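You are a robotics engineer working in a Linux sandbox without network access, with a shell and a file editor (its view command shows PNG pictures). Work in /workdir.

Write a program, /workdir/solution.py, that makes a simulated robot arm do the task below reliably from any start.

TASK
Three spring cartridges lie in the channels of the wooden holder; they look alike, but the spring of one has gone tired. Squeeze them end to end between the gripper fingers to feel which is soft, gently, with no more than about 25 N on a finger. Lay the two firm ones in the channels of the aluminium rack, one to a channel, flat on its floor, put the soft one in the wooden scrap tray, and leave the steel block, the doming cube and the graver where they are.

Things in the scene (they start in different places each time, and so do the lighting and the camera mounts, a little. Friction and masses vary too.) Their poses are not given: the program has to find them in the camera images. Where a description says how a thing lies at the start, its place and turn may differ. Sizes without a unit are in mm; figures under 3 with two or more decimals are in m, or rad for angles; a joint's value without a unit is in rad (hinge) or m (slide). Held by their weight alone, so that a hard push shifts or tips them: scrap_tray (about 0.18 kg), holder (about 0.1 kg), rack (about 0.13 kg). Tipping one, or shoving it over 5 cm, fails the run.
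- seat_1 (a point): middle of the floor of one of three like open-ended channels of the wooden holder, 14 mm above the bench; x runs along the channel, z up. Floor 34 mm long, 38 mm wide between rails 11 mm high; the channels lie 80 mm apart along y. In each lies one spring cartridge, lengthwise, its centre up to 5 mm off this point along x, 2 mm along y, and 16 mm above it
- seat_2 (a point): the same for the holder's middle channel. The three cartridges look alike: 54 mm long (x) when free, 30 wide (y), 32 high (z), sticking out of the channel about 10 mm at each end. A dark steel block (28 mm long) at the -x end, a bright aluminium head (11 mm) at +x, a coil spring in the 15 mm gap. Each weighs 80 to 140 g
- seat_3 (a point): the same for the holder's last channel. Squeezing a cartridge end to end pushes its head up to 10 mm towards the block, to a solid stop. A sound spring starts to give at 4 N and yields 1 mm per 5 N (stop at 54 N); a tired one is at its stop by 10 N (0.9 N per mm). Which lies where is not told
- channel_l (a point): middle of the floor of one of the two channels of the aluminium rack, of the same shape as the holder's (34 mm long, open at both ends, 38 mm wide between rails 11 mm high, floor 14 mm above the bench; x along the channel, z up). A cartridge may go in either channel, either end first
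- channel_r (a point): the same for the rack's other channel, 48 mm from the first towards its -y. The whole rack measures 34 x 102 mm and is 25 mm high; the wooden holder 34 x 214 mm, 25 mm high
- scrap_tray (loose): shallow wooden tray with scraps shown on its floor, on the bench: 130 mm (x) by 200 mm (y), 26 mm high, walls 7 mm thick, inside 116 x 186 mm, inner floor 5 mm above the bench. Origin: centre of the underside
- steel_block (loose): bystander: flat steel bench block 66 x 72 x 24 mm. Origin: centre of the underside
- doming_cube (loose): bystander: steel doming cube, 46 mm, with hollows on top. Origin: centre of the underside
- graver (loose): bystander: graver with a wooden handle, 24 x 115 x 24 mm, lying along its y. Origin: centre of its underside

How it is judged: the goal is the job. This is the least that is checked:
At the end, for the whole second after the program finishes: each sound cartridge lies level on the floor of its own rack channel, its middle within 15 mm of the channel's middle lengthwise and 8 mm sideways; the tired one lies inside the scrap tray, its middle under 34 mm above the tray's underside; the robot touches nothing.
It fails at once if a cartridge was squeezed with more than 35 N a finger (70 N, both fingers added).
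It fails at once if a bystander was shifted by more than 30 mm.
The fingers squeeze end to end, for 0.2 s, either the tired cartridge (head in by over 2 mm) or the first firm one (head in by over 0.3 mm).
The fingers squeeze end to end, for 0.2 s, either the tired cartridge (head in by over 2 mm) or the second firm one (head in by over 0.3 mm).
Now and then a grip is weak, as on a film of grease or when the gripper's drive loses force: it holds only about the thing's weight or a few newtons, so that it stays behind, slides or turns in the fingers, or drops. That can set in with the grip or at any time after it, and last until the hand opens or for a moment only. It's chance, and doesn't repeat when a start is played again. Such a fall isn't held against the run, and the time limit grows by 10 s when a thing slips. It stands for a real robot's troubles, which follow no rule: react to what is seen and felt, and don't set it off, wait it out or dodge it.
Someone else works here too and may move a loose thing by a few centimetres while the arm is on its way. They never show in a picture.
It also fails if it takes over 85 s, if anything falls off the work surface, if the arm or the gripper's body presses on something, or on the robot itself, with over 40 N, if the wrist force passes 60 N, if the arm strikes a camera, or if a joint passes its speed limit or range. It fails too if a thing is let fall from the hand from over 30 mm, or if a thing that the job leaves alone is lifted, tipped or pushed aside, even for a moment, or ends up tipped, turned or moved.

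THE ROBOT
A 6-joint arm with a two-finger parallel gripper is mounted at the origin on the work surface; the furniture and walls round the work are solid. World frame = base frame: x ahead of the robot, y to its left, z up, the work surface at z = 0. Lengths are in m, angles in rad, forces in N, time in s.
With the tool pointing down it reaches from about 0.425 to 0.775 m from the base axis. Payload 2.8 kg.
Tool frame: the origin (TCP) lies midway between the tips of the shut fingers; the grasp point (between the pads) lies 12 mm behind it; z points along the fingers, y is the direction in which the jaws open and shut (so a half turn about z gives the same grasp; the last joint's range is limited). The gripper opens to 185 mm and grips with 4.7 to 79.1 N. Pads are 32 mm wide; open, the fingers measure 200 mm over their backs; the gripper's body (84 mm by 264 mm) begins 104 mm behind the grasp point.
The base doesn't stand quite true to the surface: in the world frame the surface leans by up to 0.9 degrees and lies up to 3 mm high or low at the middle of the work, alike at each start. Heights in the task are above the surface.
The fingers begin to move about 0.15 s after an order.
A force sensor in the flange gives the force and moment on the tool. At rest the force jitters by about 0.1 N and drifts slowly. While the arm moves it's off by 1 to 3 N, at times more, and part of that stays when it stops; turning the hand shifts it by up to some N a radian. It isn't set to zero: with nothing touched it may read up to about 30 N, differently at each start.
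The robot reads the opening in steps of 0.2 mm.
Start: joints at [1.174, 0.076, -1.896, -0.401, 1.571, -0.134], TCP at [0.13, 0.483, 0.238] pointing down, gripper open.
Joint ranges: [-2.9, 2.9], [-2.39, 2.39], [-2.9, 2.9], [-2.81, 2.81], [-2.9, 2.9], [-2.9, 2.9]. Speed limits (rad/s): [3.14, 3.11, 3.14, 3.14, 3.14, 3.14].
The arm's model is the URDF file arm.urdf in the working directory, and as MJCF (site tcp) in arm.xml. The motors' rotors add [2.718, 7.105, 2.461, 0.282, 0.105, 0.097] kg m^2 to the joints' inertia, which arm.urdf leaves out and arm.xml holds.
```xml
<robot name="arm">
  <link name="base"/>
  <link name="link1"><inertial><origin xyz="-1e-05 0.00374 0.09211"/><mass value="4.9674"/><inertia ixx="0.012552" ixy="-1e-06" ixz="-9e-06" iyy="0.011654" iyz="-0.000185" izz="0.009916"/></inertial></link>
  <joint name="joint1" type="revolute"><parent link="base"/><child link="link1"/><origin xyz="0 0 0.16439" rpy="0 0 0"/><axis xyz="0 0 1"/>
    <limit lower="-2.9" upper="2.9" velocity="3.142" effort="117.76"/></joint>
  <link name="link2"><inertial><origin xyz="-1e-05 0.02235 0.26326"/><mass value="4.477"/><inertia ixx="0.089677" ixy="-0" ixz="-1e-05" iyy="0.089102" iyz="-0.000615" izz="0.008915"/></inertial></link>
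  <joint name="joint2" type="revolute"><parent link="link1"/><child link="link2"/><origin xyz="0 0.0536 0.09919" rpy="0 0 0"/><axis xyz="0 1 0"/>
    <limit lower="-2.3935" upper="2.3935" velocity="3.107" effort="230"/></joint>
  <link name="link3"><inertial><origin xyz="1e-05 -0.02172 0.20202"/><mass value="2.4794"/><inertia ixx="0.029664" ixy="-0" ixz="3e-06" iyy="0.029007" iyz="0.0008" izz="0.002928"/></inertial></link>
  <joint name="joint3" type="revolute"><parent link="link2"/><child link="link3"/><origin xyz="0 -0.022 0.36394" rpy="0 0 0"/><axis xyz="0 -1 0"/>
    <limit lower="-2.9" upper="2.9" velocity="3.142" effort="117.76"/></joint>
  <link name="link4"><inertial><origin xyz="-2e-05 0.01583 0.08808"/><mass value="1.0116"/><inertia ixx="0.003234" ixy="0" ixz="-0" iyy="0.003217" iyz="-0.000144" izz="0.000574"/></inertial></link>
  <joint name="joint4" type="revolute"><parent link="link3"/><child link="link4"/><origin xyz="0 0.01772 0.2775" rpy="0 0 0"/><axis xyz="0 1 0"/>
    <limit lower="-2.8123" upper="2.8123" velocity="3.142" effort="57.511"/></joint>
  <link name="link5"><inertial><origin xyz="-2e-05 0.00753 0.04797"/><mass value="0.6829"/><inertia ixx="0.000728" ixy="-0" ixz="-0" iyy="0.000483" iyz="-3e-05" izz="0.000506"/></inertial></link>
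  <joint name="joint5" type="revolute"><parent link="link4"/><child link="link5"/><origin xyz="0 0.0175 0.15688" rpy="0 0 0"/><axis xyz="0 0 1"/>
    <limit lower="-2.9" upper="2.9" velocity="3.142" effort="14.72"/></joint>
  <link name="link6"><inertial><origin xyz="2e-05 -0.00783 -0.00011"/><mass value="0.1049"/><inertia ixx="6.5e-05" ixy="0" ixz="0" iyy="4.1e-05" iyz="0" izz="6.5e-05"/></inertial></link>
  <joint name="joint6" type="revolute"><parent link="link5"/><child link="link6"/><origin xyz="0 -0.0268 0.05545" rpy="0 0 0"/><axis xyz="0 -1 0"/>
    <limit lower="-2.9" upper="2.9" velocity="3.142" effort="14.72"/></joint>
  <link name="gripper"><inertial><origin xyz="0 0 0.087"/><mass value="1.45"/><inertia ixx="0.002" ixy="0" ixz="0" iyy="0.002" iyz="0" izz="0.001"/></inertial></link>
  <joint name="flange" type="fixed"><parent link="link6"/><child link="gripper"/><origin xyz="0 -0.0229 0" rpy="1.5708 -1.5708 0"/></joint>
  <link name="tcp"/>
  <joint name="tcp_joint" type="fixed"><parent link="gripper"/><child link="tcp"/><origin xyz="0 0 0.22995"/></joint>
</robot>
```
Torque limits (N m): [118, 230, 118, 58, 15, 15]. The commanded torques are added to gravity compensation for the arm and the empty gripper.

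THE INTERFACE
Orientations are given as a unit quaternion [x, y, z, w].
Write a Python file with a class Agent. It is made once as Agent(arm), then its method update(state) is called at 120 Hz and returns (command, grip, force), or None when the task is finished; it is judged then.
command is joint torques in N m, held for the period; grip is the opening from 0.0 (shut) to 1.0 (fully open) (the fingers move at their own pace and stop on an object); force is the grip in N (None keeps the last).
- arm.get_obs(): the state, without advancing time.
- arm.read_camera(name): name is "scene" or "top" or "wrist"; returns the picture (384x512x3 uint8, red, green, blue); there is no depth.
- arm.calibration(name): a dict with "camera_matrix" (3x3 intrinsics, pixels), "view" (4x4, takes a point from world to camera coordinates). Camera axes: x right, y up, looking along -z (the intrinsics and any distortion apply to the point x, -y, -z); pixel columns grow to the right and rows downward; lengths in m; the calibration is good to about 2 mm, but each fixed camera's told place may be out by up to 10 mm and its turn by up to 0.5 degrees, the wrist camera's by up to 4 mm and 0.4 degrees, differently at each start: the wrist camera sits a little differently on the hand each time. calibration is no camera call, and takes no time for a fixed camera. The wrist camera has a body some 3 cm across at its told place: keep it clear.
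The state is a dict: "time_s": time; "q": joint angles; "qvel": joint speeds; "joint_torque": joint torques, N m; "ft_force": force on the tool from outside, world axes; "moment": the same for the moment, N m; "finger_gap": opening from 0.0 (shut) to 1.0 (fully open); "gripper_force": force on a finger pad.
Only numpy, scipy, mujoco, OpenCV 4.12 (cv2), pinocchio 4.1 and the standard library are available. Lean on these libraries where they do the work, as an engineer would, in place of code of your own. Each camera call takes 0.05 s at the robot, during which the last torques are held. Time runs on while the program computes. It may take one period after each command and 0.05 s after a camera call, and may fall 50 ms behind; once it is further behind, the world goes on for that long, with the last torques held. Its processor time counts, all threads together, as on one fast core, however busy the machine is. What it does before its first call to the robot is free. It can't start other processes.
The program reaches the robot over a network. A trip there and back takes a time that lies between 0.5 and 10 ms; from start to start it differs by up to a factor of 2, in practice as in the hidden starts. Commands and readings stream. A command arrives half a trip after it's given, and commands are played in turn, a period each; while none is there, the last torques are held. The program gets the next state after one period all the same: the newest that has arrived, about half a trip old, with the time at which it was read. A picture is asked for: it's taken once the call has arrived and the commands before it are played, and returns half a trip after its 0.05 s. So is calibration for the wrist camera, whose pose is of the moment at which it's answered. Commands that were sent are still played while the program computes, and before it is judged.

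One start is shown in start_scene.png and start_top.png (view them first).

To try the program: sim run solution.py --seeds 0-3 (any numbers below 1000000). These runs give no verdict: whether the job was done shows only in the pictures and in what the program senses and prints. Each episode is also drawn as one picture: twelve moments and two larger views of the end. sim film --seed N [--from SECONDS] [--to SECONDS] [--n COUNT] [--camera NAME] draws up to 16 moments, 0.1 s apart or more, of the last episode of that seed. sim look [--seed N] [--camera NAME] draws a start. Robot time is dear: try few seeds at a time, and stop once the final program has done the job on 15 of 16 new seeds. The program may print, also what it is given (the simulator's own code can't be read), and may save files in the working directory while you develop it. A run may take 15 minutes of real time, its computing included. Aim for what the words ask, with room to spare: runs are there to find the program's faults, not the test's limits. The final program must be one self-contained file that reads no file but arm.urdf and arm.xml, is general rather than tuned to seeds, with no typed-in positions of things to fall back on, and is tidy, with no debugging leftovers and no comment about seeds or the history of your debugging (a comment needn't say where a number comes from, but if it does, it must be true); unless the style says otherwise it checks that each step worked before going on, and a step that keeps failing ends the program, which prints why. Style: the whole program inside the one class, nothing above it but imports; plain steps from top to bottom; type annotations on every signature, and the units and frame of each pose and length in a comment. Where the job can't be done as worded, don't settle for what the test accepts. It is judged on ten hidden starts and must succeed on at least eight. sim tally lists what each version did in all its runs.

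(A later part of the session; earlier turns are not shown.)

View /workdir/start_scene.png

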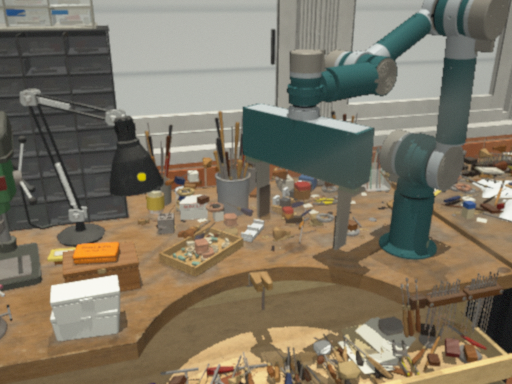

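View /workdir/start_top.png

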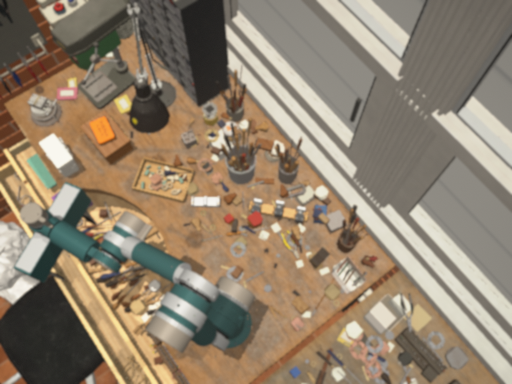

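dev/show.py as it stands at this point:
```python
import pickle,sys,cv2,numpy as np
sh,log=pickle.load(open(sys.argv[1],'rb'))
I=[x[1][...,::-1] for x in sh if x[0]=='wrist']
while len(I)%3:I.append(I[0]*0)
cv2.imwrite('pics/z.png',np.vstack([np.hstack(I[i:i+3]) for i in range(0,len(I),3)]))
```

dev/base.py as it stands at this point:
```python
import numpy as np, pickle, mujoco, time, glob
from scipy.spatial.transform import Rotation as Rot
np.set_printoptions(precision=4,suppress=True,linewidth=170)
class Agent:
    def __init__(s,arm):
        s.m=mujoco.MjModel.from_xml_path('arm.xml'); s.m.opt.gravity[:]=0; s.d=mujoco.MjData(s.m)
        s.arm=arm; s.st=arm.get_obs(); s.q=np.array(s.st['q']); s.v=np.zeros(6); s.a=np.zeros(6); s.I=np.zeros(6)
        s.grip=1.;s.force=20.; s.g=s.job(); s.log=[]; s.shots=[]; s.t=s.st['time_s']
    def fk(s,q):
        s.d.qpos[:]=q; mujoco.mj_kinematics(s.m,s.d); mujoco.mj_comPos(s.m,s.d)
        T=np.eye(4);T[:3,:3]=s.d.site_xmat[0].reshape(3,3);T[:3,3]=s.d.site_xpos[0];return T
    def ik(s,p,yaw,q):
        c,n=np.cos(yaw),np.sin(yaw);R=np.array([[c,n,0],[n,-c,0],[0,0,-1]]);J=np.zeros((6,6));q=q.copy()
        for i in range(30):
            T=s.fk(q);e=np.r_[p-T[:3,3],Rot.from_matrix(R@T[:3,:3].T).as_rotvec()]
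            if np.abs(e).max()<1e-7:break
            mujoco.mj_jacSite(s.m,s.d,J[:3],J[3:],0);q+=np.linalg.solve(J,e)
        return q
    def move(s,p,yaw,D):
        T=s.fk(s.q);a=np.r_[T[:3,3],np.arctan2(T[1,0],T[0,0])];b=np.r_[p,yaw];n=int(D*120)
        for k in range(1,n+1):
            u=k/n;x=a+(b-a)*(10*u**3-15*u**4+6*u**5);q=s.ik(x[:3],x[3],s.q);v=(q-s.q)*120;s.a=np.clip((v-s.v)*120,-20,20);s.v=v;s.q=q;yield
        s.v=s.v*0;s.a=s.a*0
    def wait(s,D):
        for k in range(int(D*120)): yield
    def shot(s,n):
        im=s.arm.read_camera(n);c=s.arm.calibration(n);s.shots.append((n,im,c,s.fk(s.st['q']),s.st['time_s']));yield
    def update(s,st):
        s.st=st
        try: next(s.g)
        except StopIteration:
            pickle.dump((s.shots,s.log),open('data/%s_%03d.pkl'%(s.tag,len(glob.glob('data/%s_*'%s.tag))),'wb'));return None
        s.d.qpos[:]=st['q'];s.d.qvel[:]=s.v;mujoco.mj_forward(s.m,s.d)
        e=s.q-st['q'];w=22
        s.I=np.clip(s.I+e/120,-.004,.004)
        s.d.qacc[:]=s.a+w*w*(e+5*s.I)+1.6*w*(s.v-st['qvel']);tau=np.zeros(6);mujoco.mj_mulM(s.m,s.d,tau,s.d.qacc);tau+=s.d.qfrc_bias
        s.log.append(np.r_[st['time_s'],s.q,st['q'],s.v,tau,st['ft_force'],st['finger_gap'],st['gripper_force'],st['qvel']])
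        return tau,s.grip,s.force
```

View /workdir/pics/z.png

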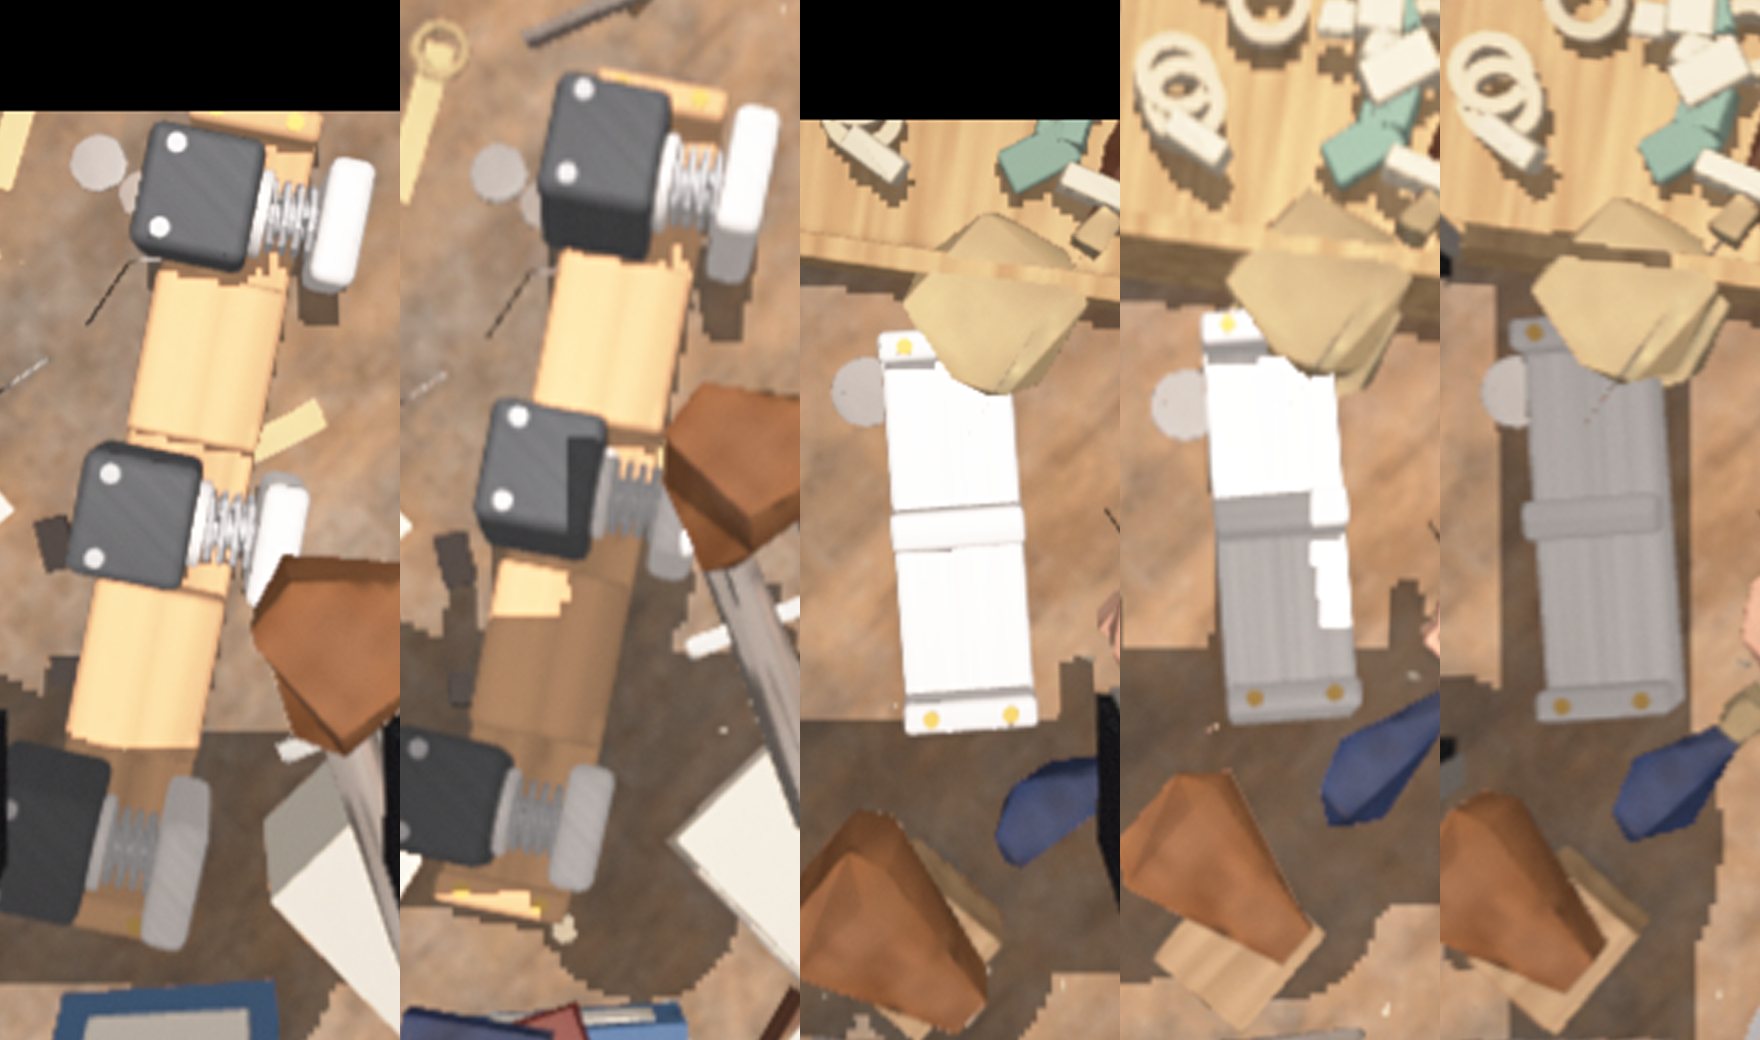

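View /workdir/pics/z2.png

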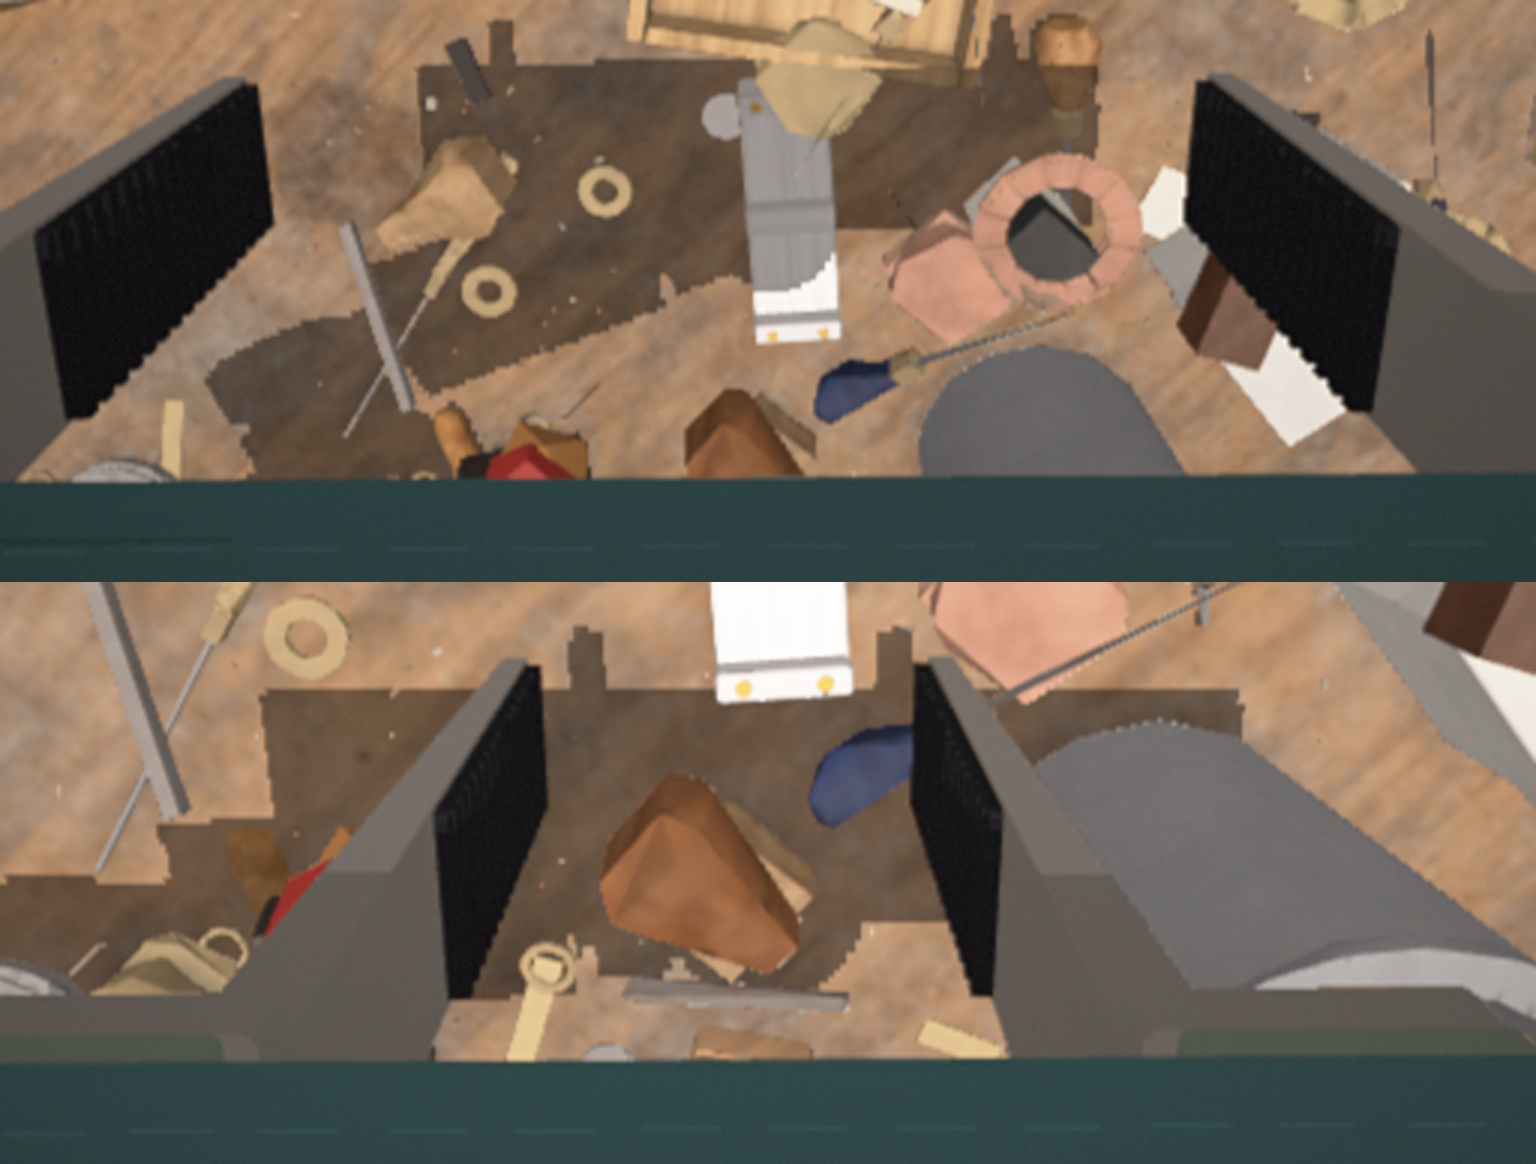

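```bash
cd /workdir; cat > dev/tri.py <<'E'
import pickle,cv2,numpy as np,mujoco
np.set_printoptions(precision=4,suppress=True,linewidth=170)
sh,log=pickle.load(open('data/b_000.pkl','rb'));W=[x for x in sh if x[0]=='wrist']
def ray(s,u,v):
    c=s[2];T=np.linalg.inv(c['view']);d=T[:3,:3]@(np.linalg.inv(c['camera_matrix'])@[u,v,1]*[1,-1,-1]);return T[:3,3],d/np.linalg.norm(d)
def tri(*R):
    A=sum(np.eye(3)-np.outer(d,d) for o,d in R);b=sum((np.eye(3)-np.outer(d,d))@o for o,d in R);return np.linalg.solve(A,b)
def atz(r,z):return r[0]+r[1]*(z-r[0][2])/r[1][2]
top,sc=sh[0],sh[1]
print('jar',tri(ray(W[5],113,57),ray(sc,292,186)), tri(ray(W[5],113,57),ray(top,260,221)))
print('lamp dot',tri(ray(sc,388/3,553/3),ray(top,110+73/3,90+105/3)))
print('lamp rim ctr',tri(ray(sc,373/3,592/3),ray(top,110+119/3,90+90/3)))
print('bigpot rim',tri(ray(sc,664/3,545/3),ray(top,110+400/3,90+220/3)))
print('brush tip',tri(ray(sc,620/3,350/3),ray(top,110+400/3,90+110/3)))
L=np.array(log);m=mujoco.MjModel.from_xml_path('arm.xml');m.opt.gravity[:]=0;d=mujoco.MjData(m)
from scipy.signal import savgol_filter
v=savgol_filter(L[:,30:36],15,2,axis=0);a=savgol_filter(L[:,30:36],15,2,deriv=1,delta=1/120,axis=0);tau=savgol_filter(L[:,19:25],15,2,axis=0);R=[]
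for r,vv,aa,t in zip(L,v,a,tau):
    d.qpos[:]=r[7:13];d.qvel[:]=vv;d.qacc[:]=aa;mujoco.mj_inverse(m,d);R.append(t-d.qfrc_inverse)
R=np.array(R)
for j in range(6):
    k=abs(v[:,j])>.03
    if k.sum()>20:print(j,np.linalg.lstsq(np.c_[np.sign(v[k,j]),v[k,j],np.ones(k.sum())],R[k,j])[0])
def rect(s,cx,cy,z,yaw,w=.04,h=.03,res=.0001):
    c=s[2];xs=np.arange(-w,w,res);ys=np.arange(h,-h,-res);x,y=np.meshgrid(xs,ys);X=cx+x*np.cos(yaw)-y*np.sin(yaw);Y=cy+x*np.sin(yaw)+y*np.cos(yaw)
    p=np.c_[X.ravel(),Y.ravel(),np.full(X.size,z)]@c['view'][:3,:3].T+c['view'][:3,3];p=(p*[1,-1,-1])@c['camera_matrix'].T;uv=(p[:,:2]/p[:,2:]).reshape(*X.shape,2).astype('f4')
    return cv2.remap(s[1],uv[...,0],uv[...,1],cv2.INTER_CUBIC)[...,::-1]
cv2.imwrite('pics/z.png',np.vstack([np.hstack([rect(W[6],.443,-.043,.046,-.17),rect(W[8],.443,-.043,.046,-.17)]),np.hstack([rect(W[6],.43,-.12,.046,-.17),rect(W[8],.415,-.2,.046,-.17)])]))
E
python dev/tri.py
```

View /workdir/pics/z.png

```text
jar [ 0.3386 -0.0458  0.0898] [ 0.3476 -0.0454  0.1024]
lamp dot [0.5946 0.3991 0.229 ]
lamp rim ctr [0.6477 0.3671 0.1739]
bigpot rim [0.5472 0.031  0.1079]
brush tip [0.5822 0.0288 0.3122]
0 [ 4.9301  3.4744 -0.0103]
1 [ 9.7349  7.0364 -0.0262]
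2 [6.2644 5.3474 0.063 ]
3 [2.67   1.3049 0.0071]
5 [0.7144 0.3438 0.002 ]
```

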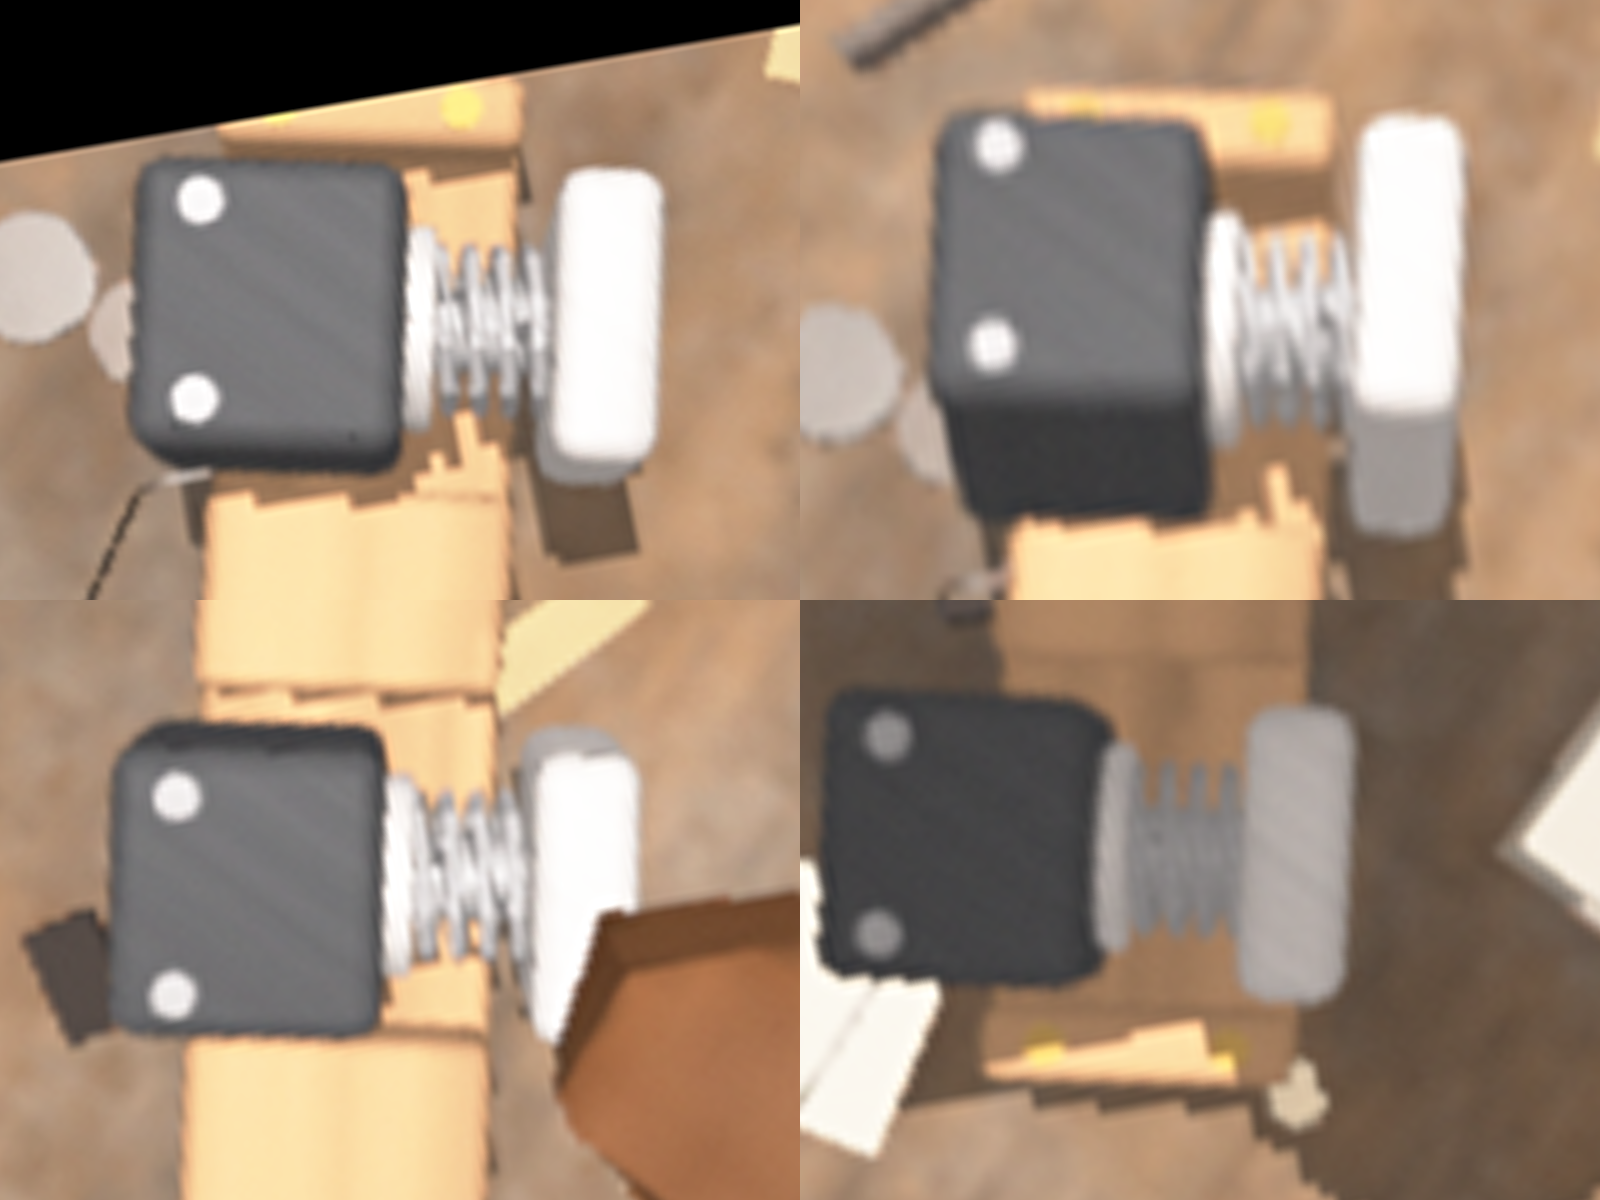

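```bash
cd /workdir; sed -i 's/tau+=s.d.qfrc_bias/tau+=s.d.qfrc_bias+np.array([4.5,9,5.7,2.4,.2,.65])*np.tanh(s.v\/.01)+np.array([3.5,7,5.3,1.3,.3,.34])*s.v/' dev/base.py; cat dev/base.py > dev/p3.py; cat >> dev/p3.py <<'E'
    tag='c'
    def touch(s,x,y,yaw):
        yield from s.move(np.array([x,y,.12]),yaw,1.2)
        yield from s.move(np.array([x,y,.012]),yaw,1.);yield from s.wait(.1)
        f0=s.st['ft_force'].copy();z=.012
        while z>-.01 and s.st['ft_force'][2]-f0[2]<6:
            z-=.012/120;q=s.ik(np.array([x,y,z]),yaw,s.q);s.v=(q-s.q)*120;s.q=q;yield
        print('touch',s.fk(s.st['q'])[:3,3],z,s.st['ft_force']-f0);s.v*=0
        yield from s.move(np.array([x,y,.12]),yaw,.8)
    def job(s):
        h=np.pi/2;s.grip=0
        yield from s.move(np.array([.4,.25,.2]),-.5,1.5)
        yield from s.touch(.37,.2,-.8)
        yield from s.touch(.44,.0,-h)
        yield from s.touch(.33,-.23,-h)
        s.grip=.42
        for x,y in[(.429,-.121),(.444,-.043)]:
            yield from s.move(np.array([x,y,.1]),-h-.19,1.2);yield from s.wait(.2);yield from s.shot('wrist')
            yield from s.move(np.array([x,y,.022]),-h-.19,1.2);yield from s.wait(.2);yield from s.shot('wrist')
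            s.grip=0;s.force=8
            for k in range(26):
                if k==13:s.force=20
                yield from s.wait(.059);print('%.2f gap %.1f F %.1f'%(s.st['time_s'],s.st['finger_gap']*185,s.st['gripper_force']),s.st['ft_force'])
            yield from s.move(np.array([x,y,.1]),-h-.19,.8);yield from s.wait(.2);yield from s.shot('wrist');print(s.st['ft_force'])
            yield from s.move(np.array([x,y,.023]),-h-.19,.8);s.grip=.42;yield from s.wait(.5)
            yield from s.move(np.array([x,y,.1]),-h-.19,.8)
E
sim run dev/p3.py --seeds 0;python dev/show.py data/c_000.pkl; for s in 4 5 6 7 8 9 10 11 12 13 14 15; do sim look --seed $s --camera top; done
```

View /workdir/pics/z.png

```text
seed 0: stopped at 7.87 s: the force at the wrist passed 60 N (7.87 s)
  peaks (forces smoothed over 0.04 s; joint_speed as a share of its limit): {'wrist_N': 60.02, 'joint_speed': 0.53}
  printed:
    touch [ 0.3702  0.1999 -0.0025] -0.0024999999999999823 [-5.789  -2.1633 11.4677]
seed 0 drawn, picture: /workdir/pics/film_4_0.png
1 run
picture: /workdir/pics/look_7.png
picture: /workdir/pics/look_8.png
picture: /workdir/pics/look_9.png
picture: /workdir/pics/look_10.png
picture: /workdir/pics/look_11.png
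picture: /workdir/pics/look_12.png
picture: /workdir/pics/look_13.png
picture: /workdir/pics/look_14.png
picture: /workdir/pics/look_15.png
picture: /workdir/pics/look_16.png
picture: /workdir/pics/look_17.png
picture: /workdir/pics/look_18.png
Traceback (most recent call last):
  File "/workdir/dev/show.py", line 2, in <module>
    sh,log=pickle.load(open(sys.argv[1],'rb'))
                       ~~~~^^^^^^^^^^^^^^^^^^
FileNotFoundError: [Errno 2] No such file or directory: 'data/c_000.pkl'
```

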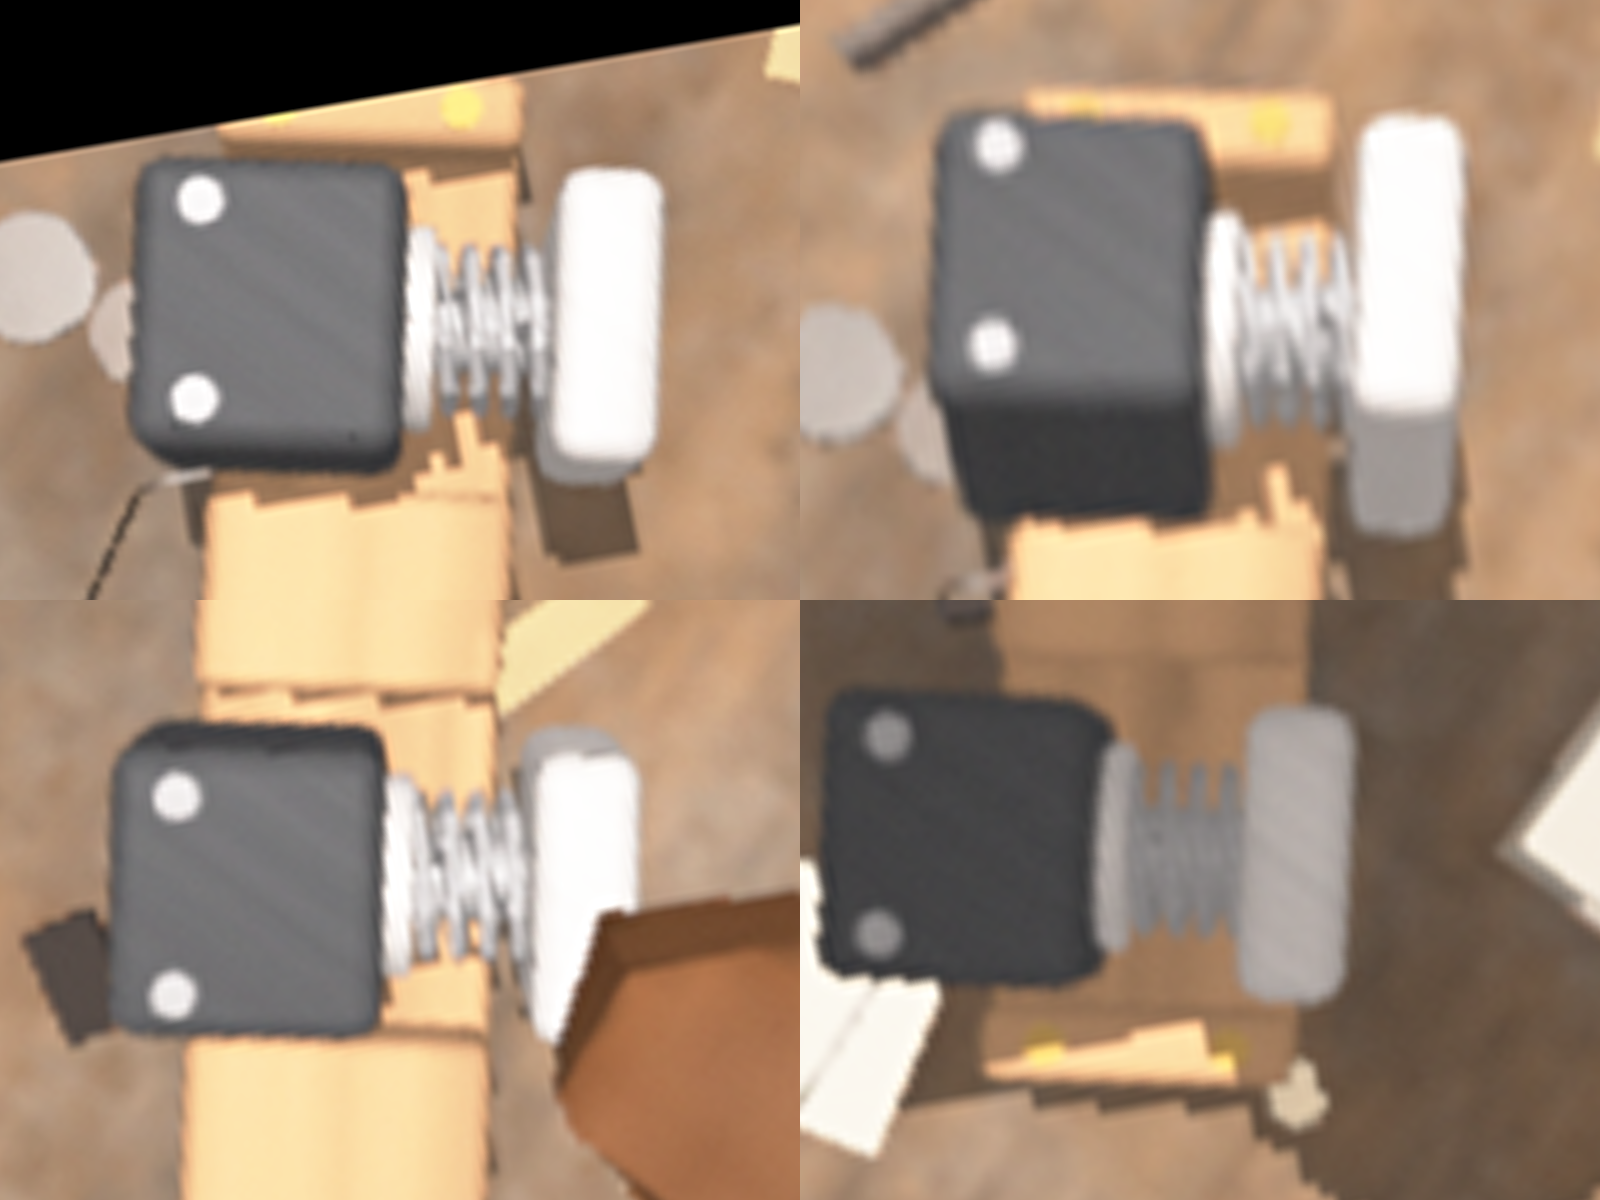

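```bash
cd /workdir; sim film --seed 0 --from 7.6 --to 7.9 --n 4 --camera wrist;  sim film --seed 0 --from 7.6 --to 7.9 --n 4 --camera scene; ls -t pics | head -3
```

View /workdir/pics/film_4_0.png

```text
picture: /workdir/pics/part_1_0.png
picture: /workdir/pics/part_2_0.png
part_2_0.png
part_1_0.png
look_18.png
```

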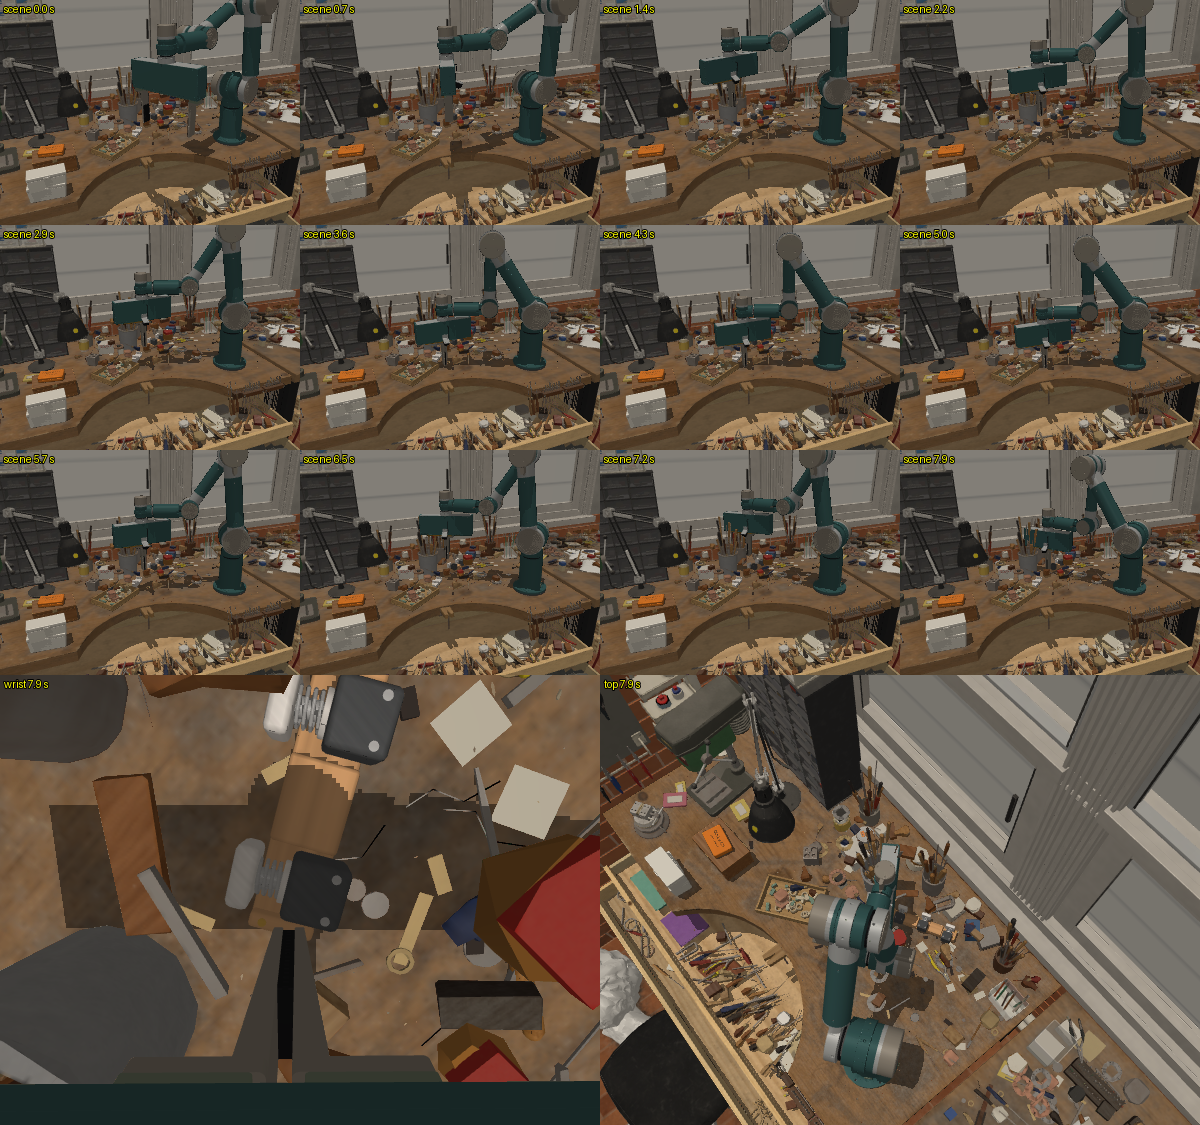

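```bash
cd /workdir; cat > dev/feat.py <<'E'
import pickle,cv2,numpy as np
A=pickle.load(open('data/a_000.pkl','rb'))[0];B=pickle.load(open('data/b_000.pkl','rb'))[0]
def feats(im):
    f=cv2.GaussianBlur(im.astype('f4'),(0,0),.6);l=np.log(f+12);r,g,b=cv2.split(l);v=f.mean(2)/255
    warm=r-b;tint=2*g-r-b
    grey=np.clip((0.42-np.hypot(warm-.04,tint*1.0))/.28,0,1)
    wood=np.clip((warm-.15)/.15,0,1)*(.6*(g-np.log(60))+2.5*np.clip(tint,-.1,.3))
    return [grey*(.4+.8*v),grey*(1.3-1.3*v),wood*.7]
rows=[]
for im in [A[4][1],B[10][1],B[3][1]]+[cv2.resize(cv2.imread(f'pics/look_{i}.png')[130:274,130:340,::-1],(512,384)) for i in (2,3)]:
    rows.append(np.hstack([im[...,::-1]]+[cv2.cvtColor(np.clip(x*220,0,255).astype('u1'),cv2.COLOR_GRAY2BGR) for x in feats(im)]))
cv2.imwrite('pics/z.png',np.vstack(rows))
I=[cv2.resize(cv2.imread(f'pics/look_{i}.png')[130:260,120:370],None,fx=2.4,fy=2.4,interpolation=cv2.INTER_CUBIC) for i in range(7,19)]
cv2.imwrite('pics/z2.png',np.vstack([np.hstack(I[i:i+3]) for i in range(0,12,3)]))
E
python dev/feat.py
```

View /workdir/pics/z.png

View /workdir/pics/z2.png

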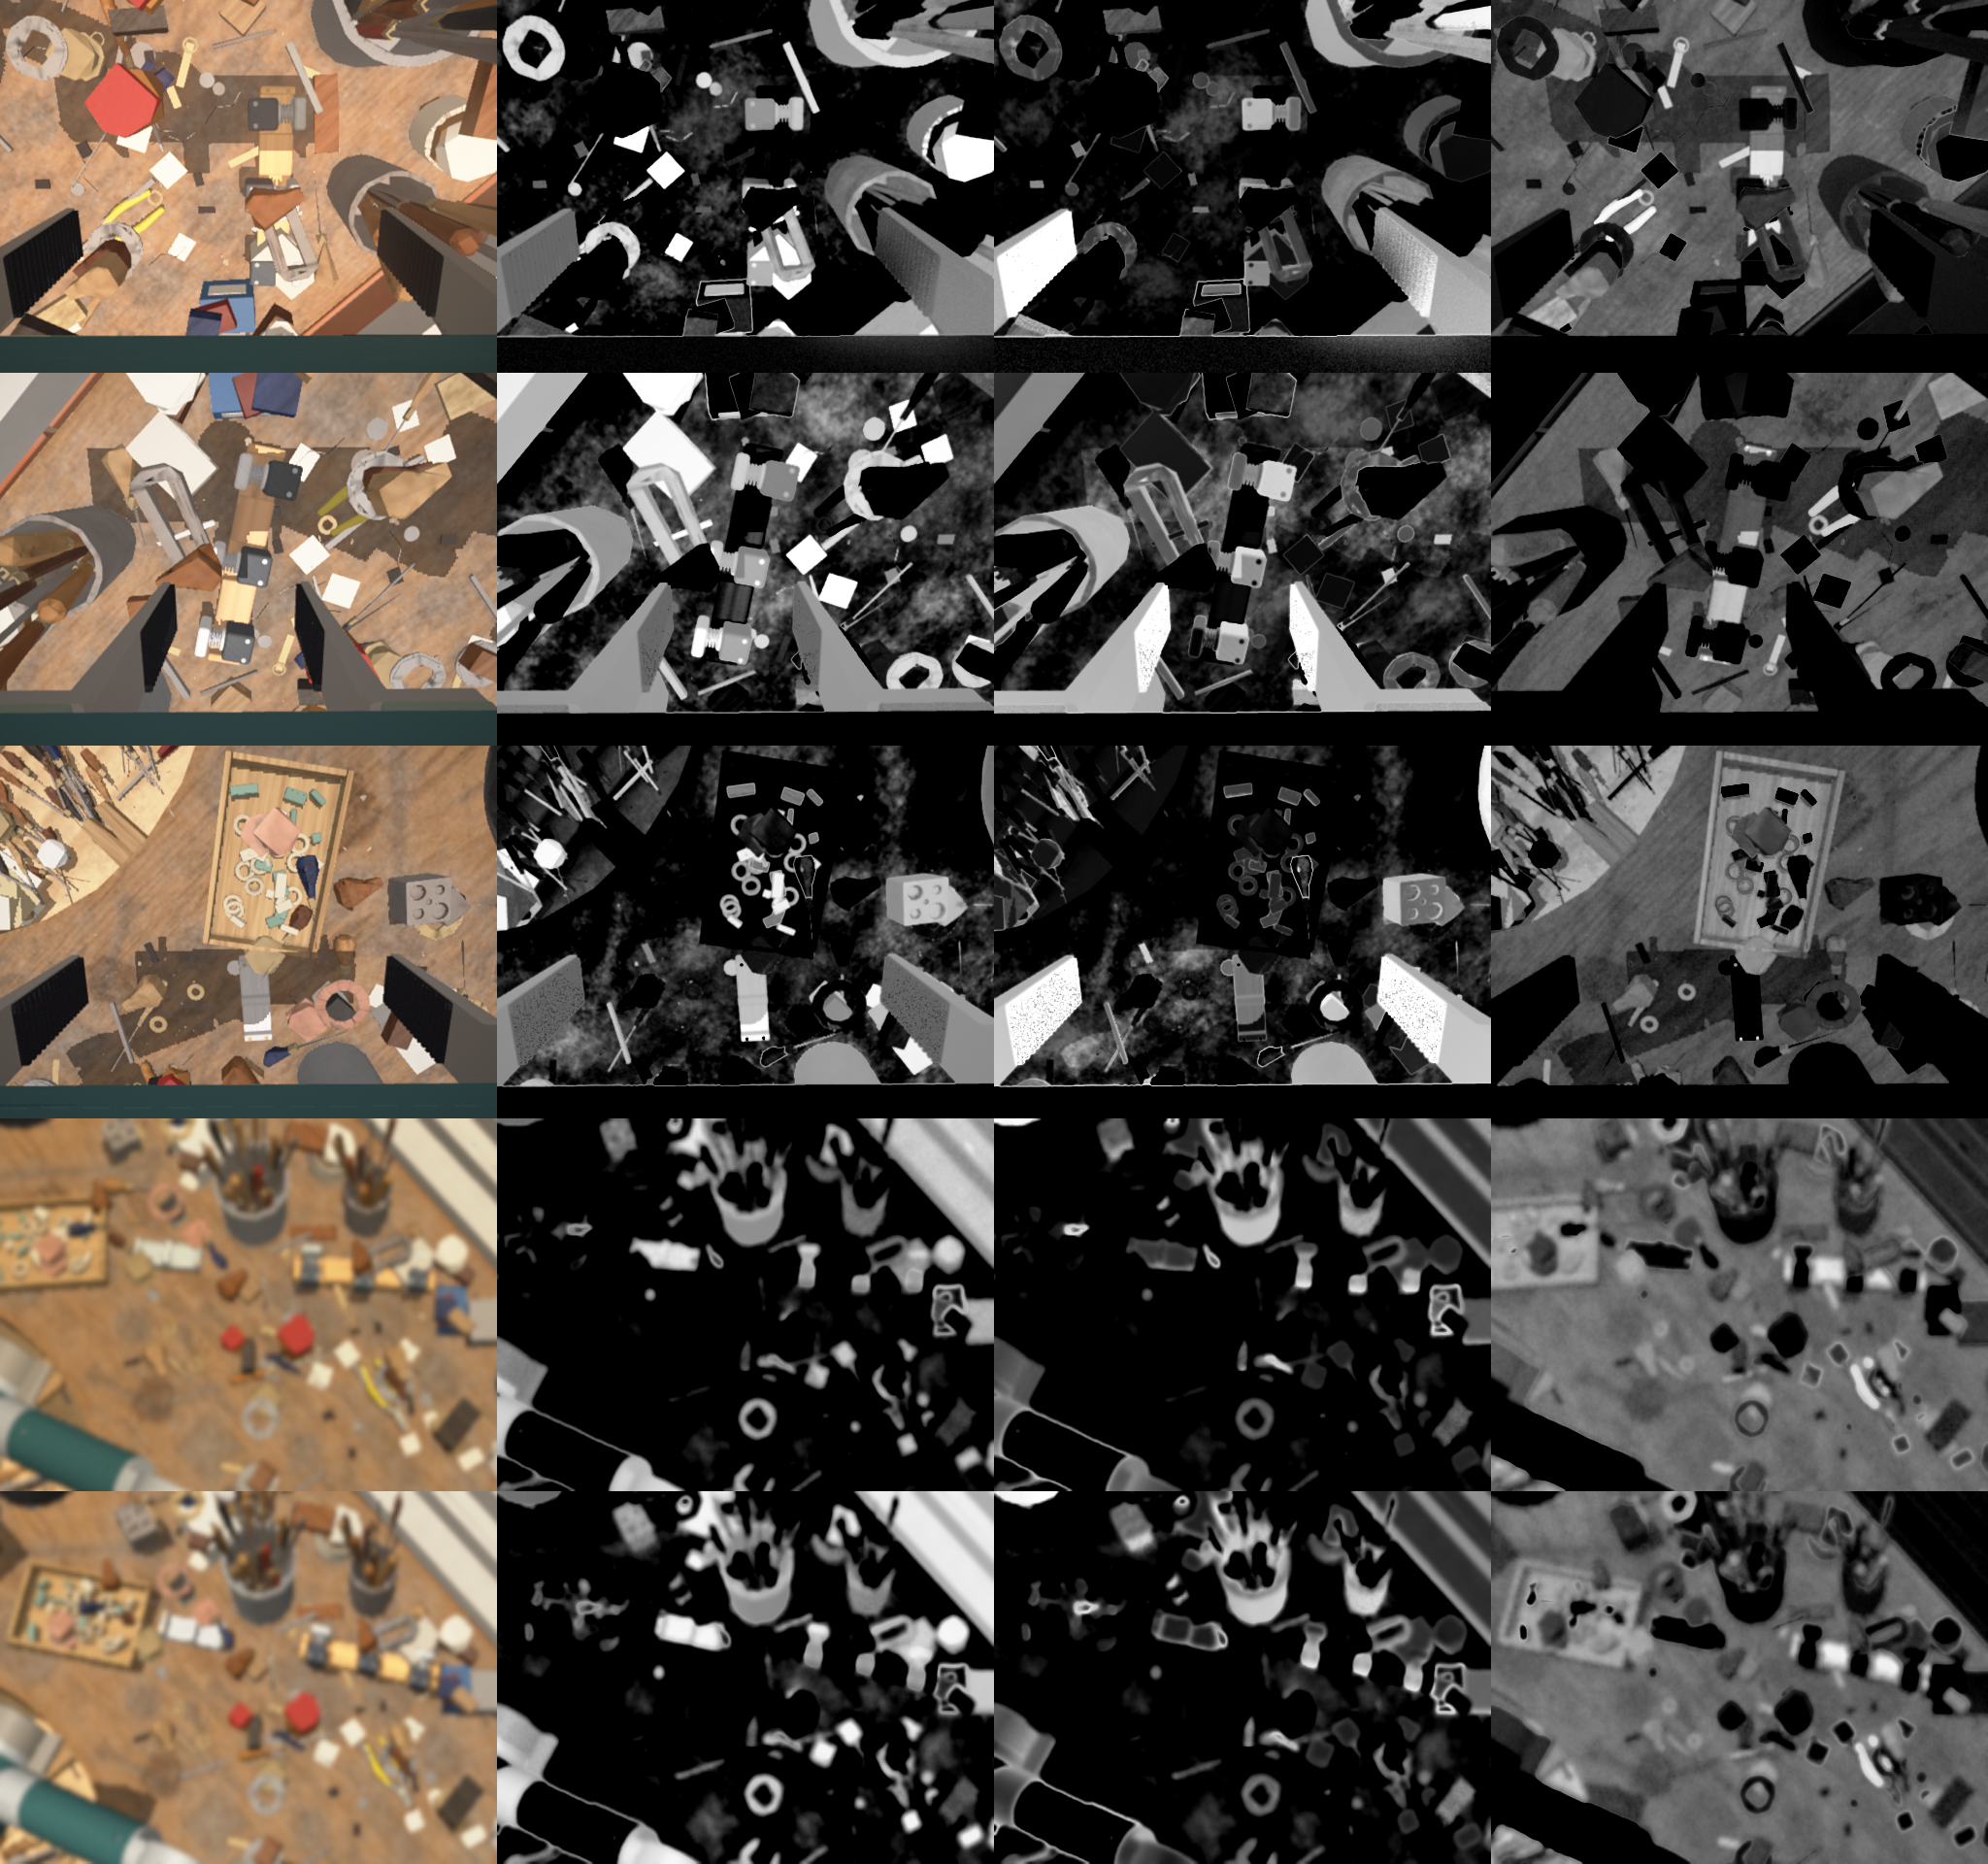

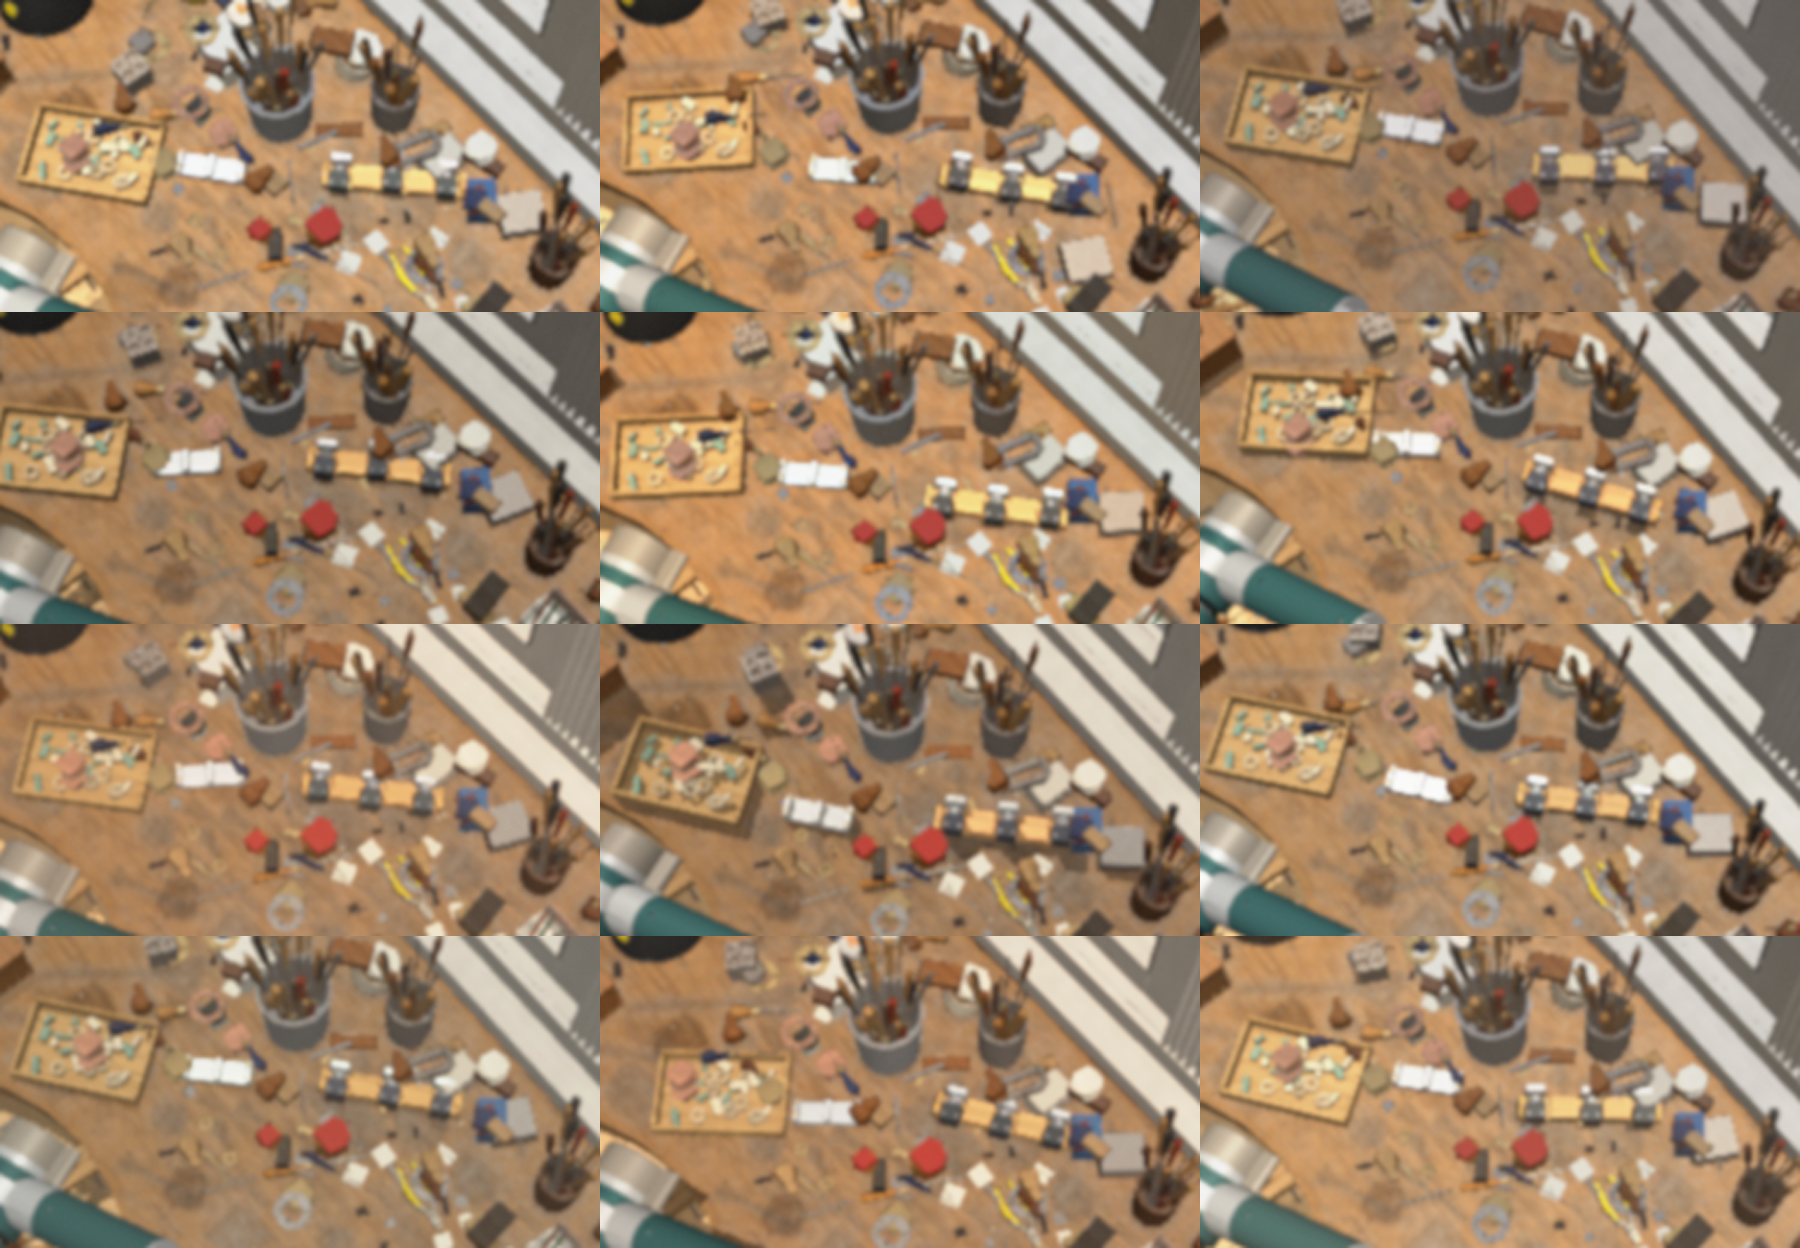

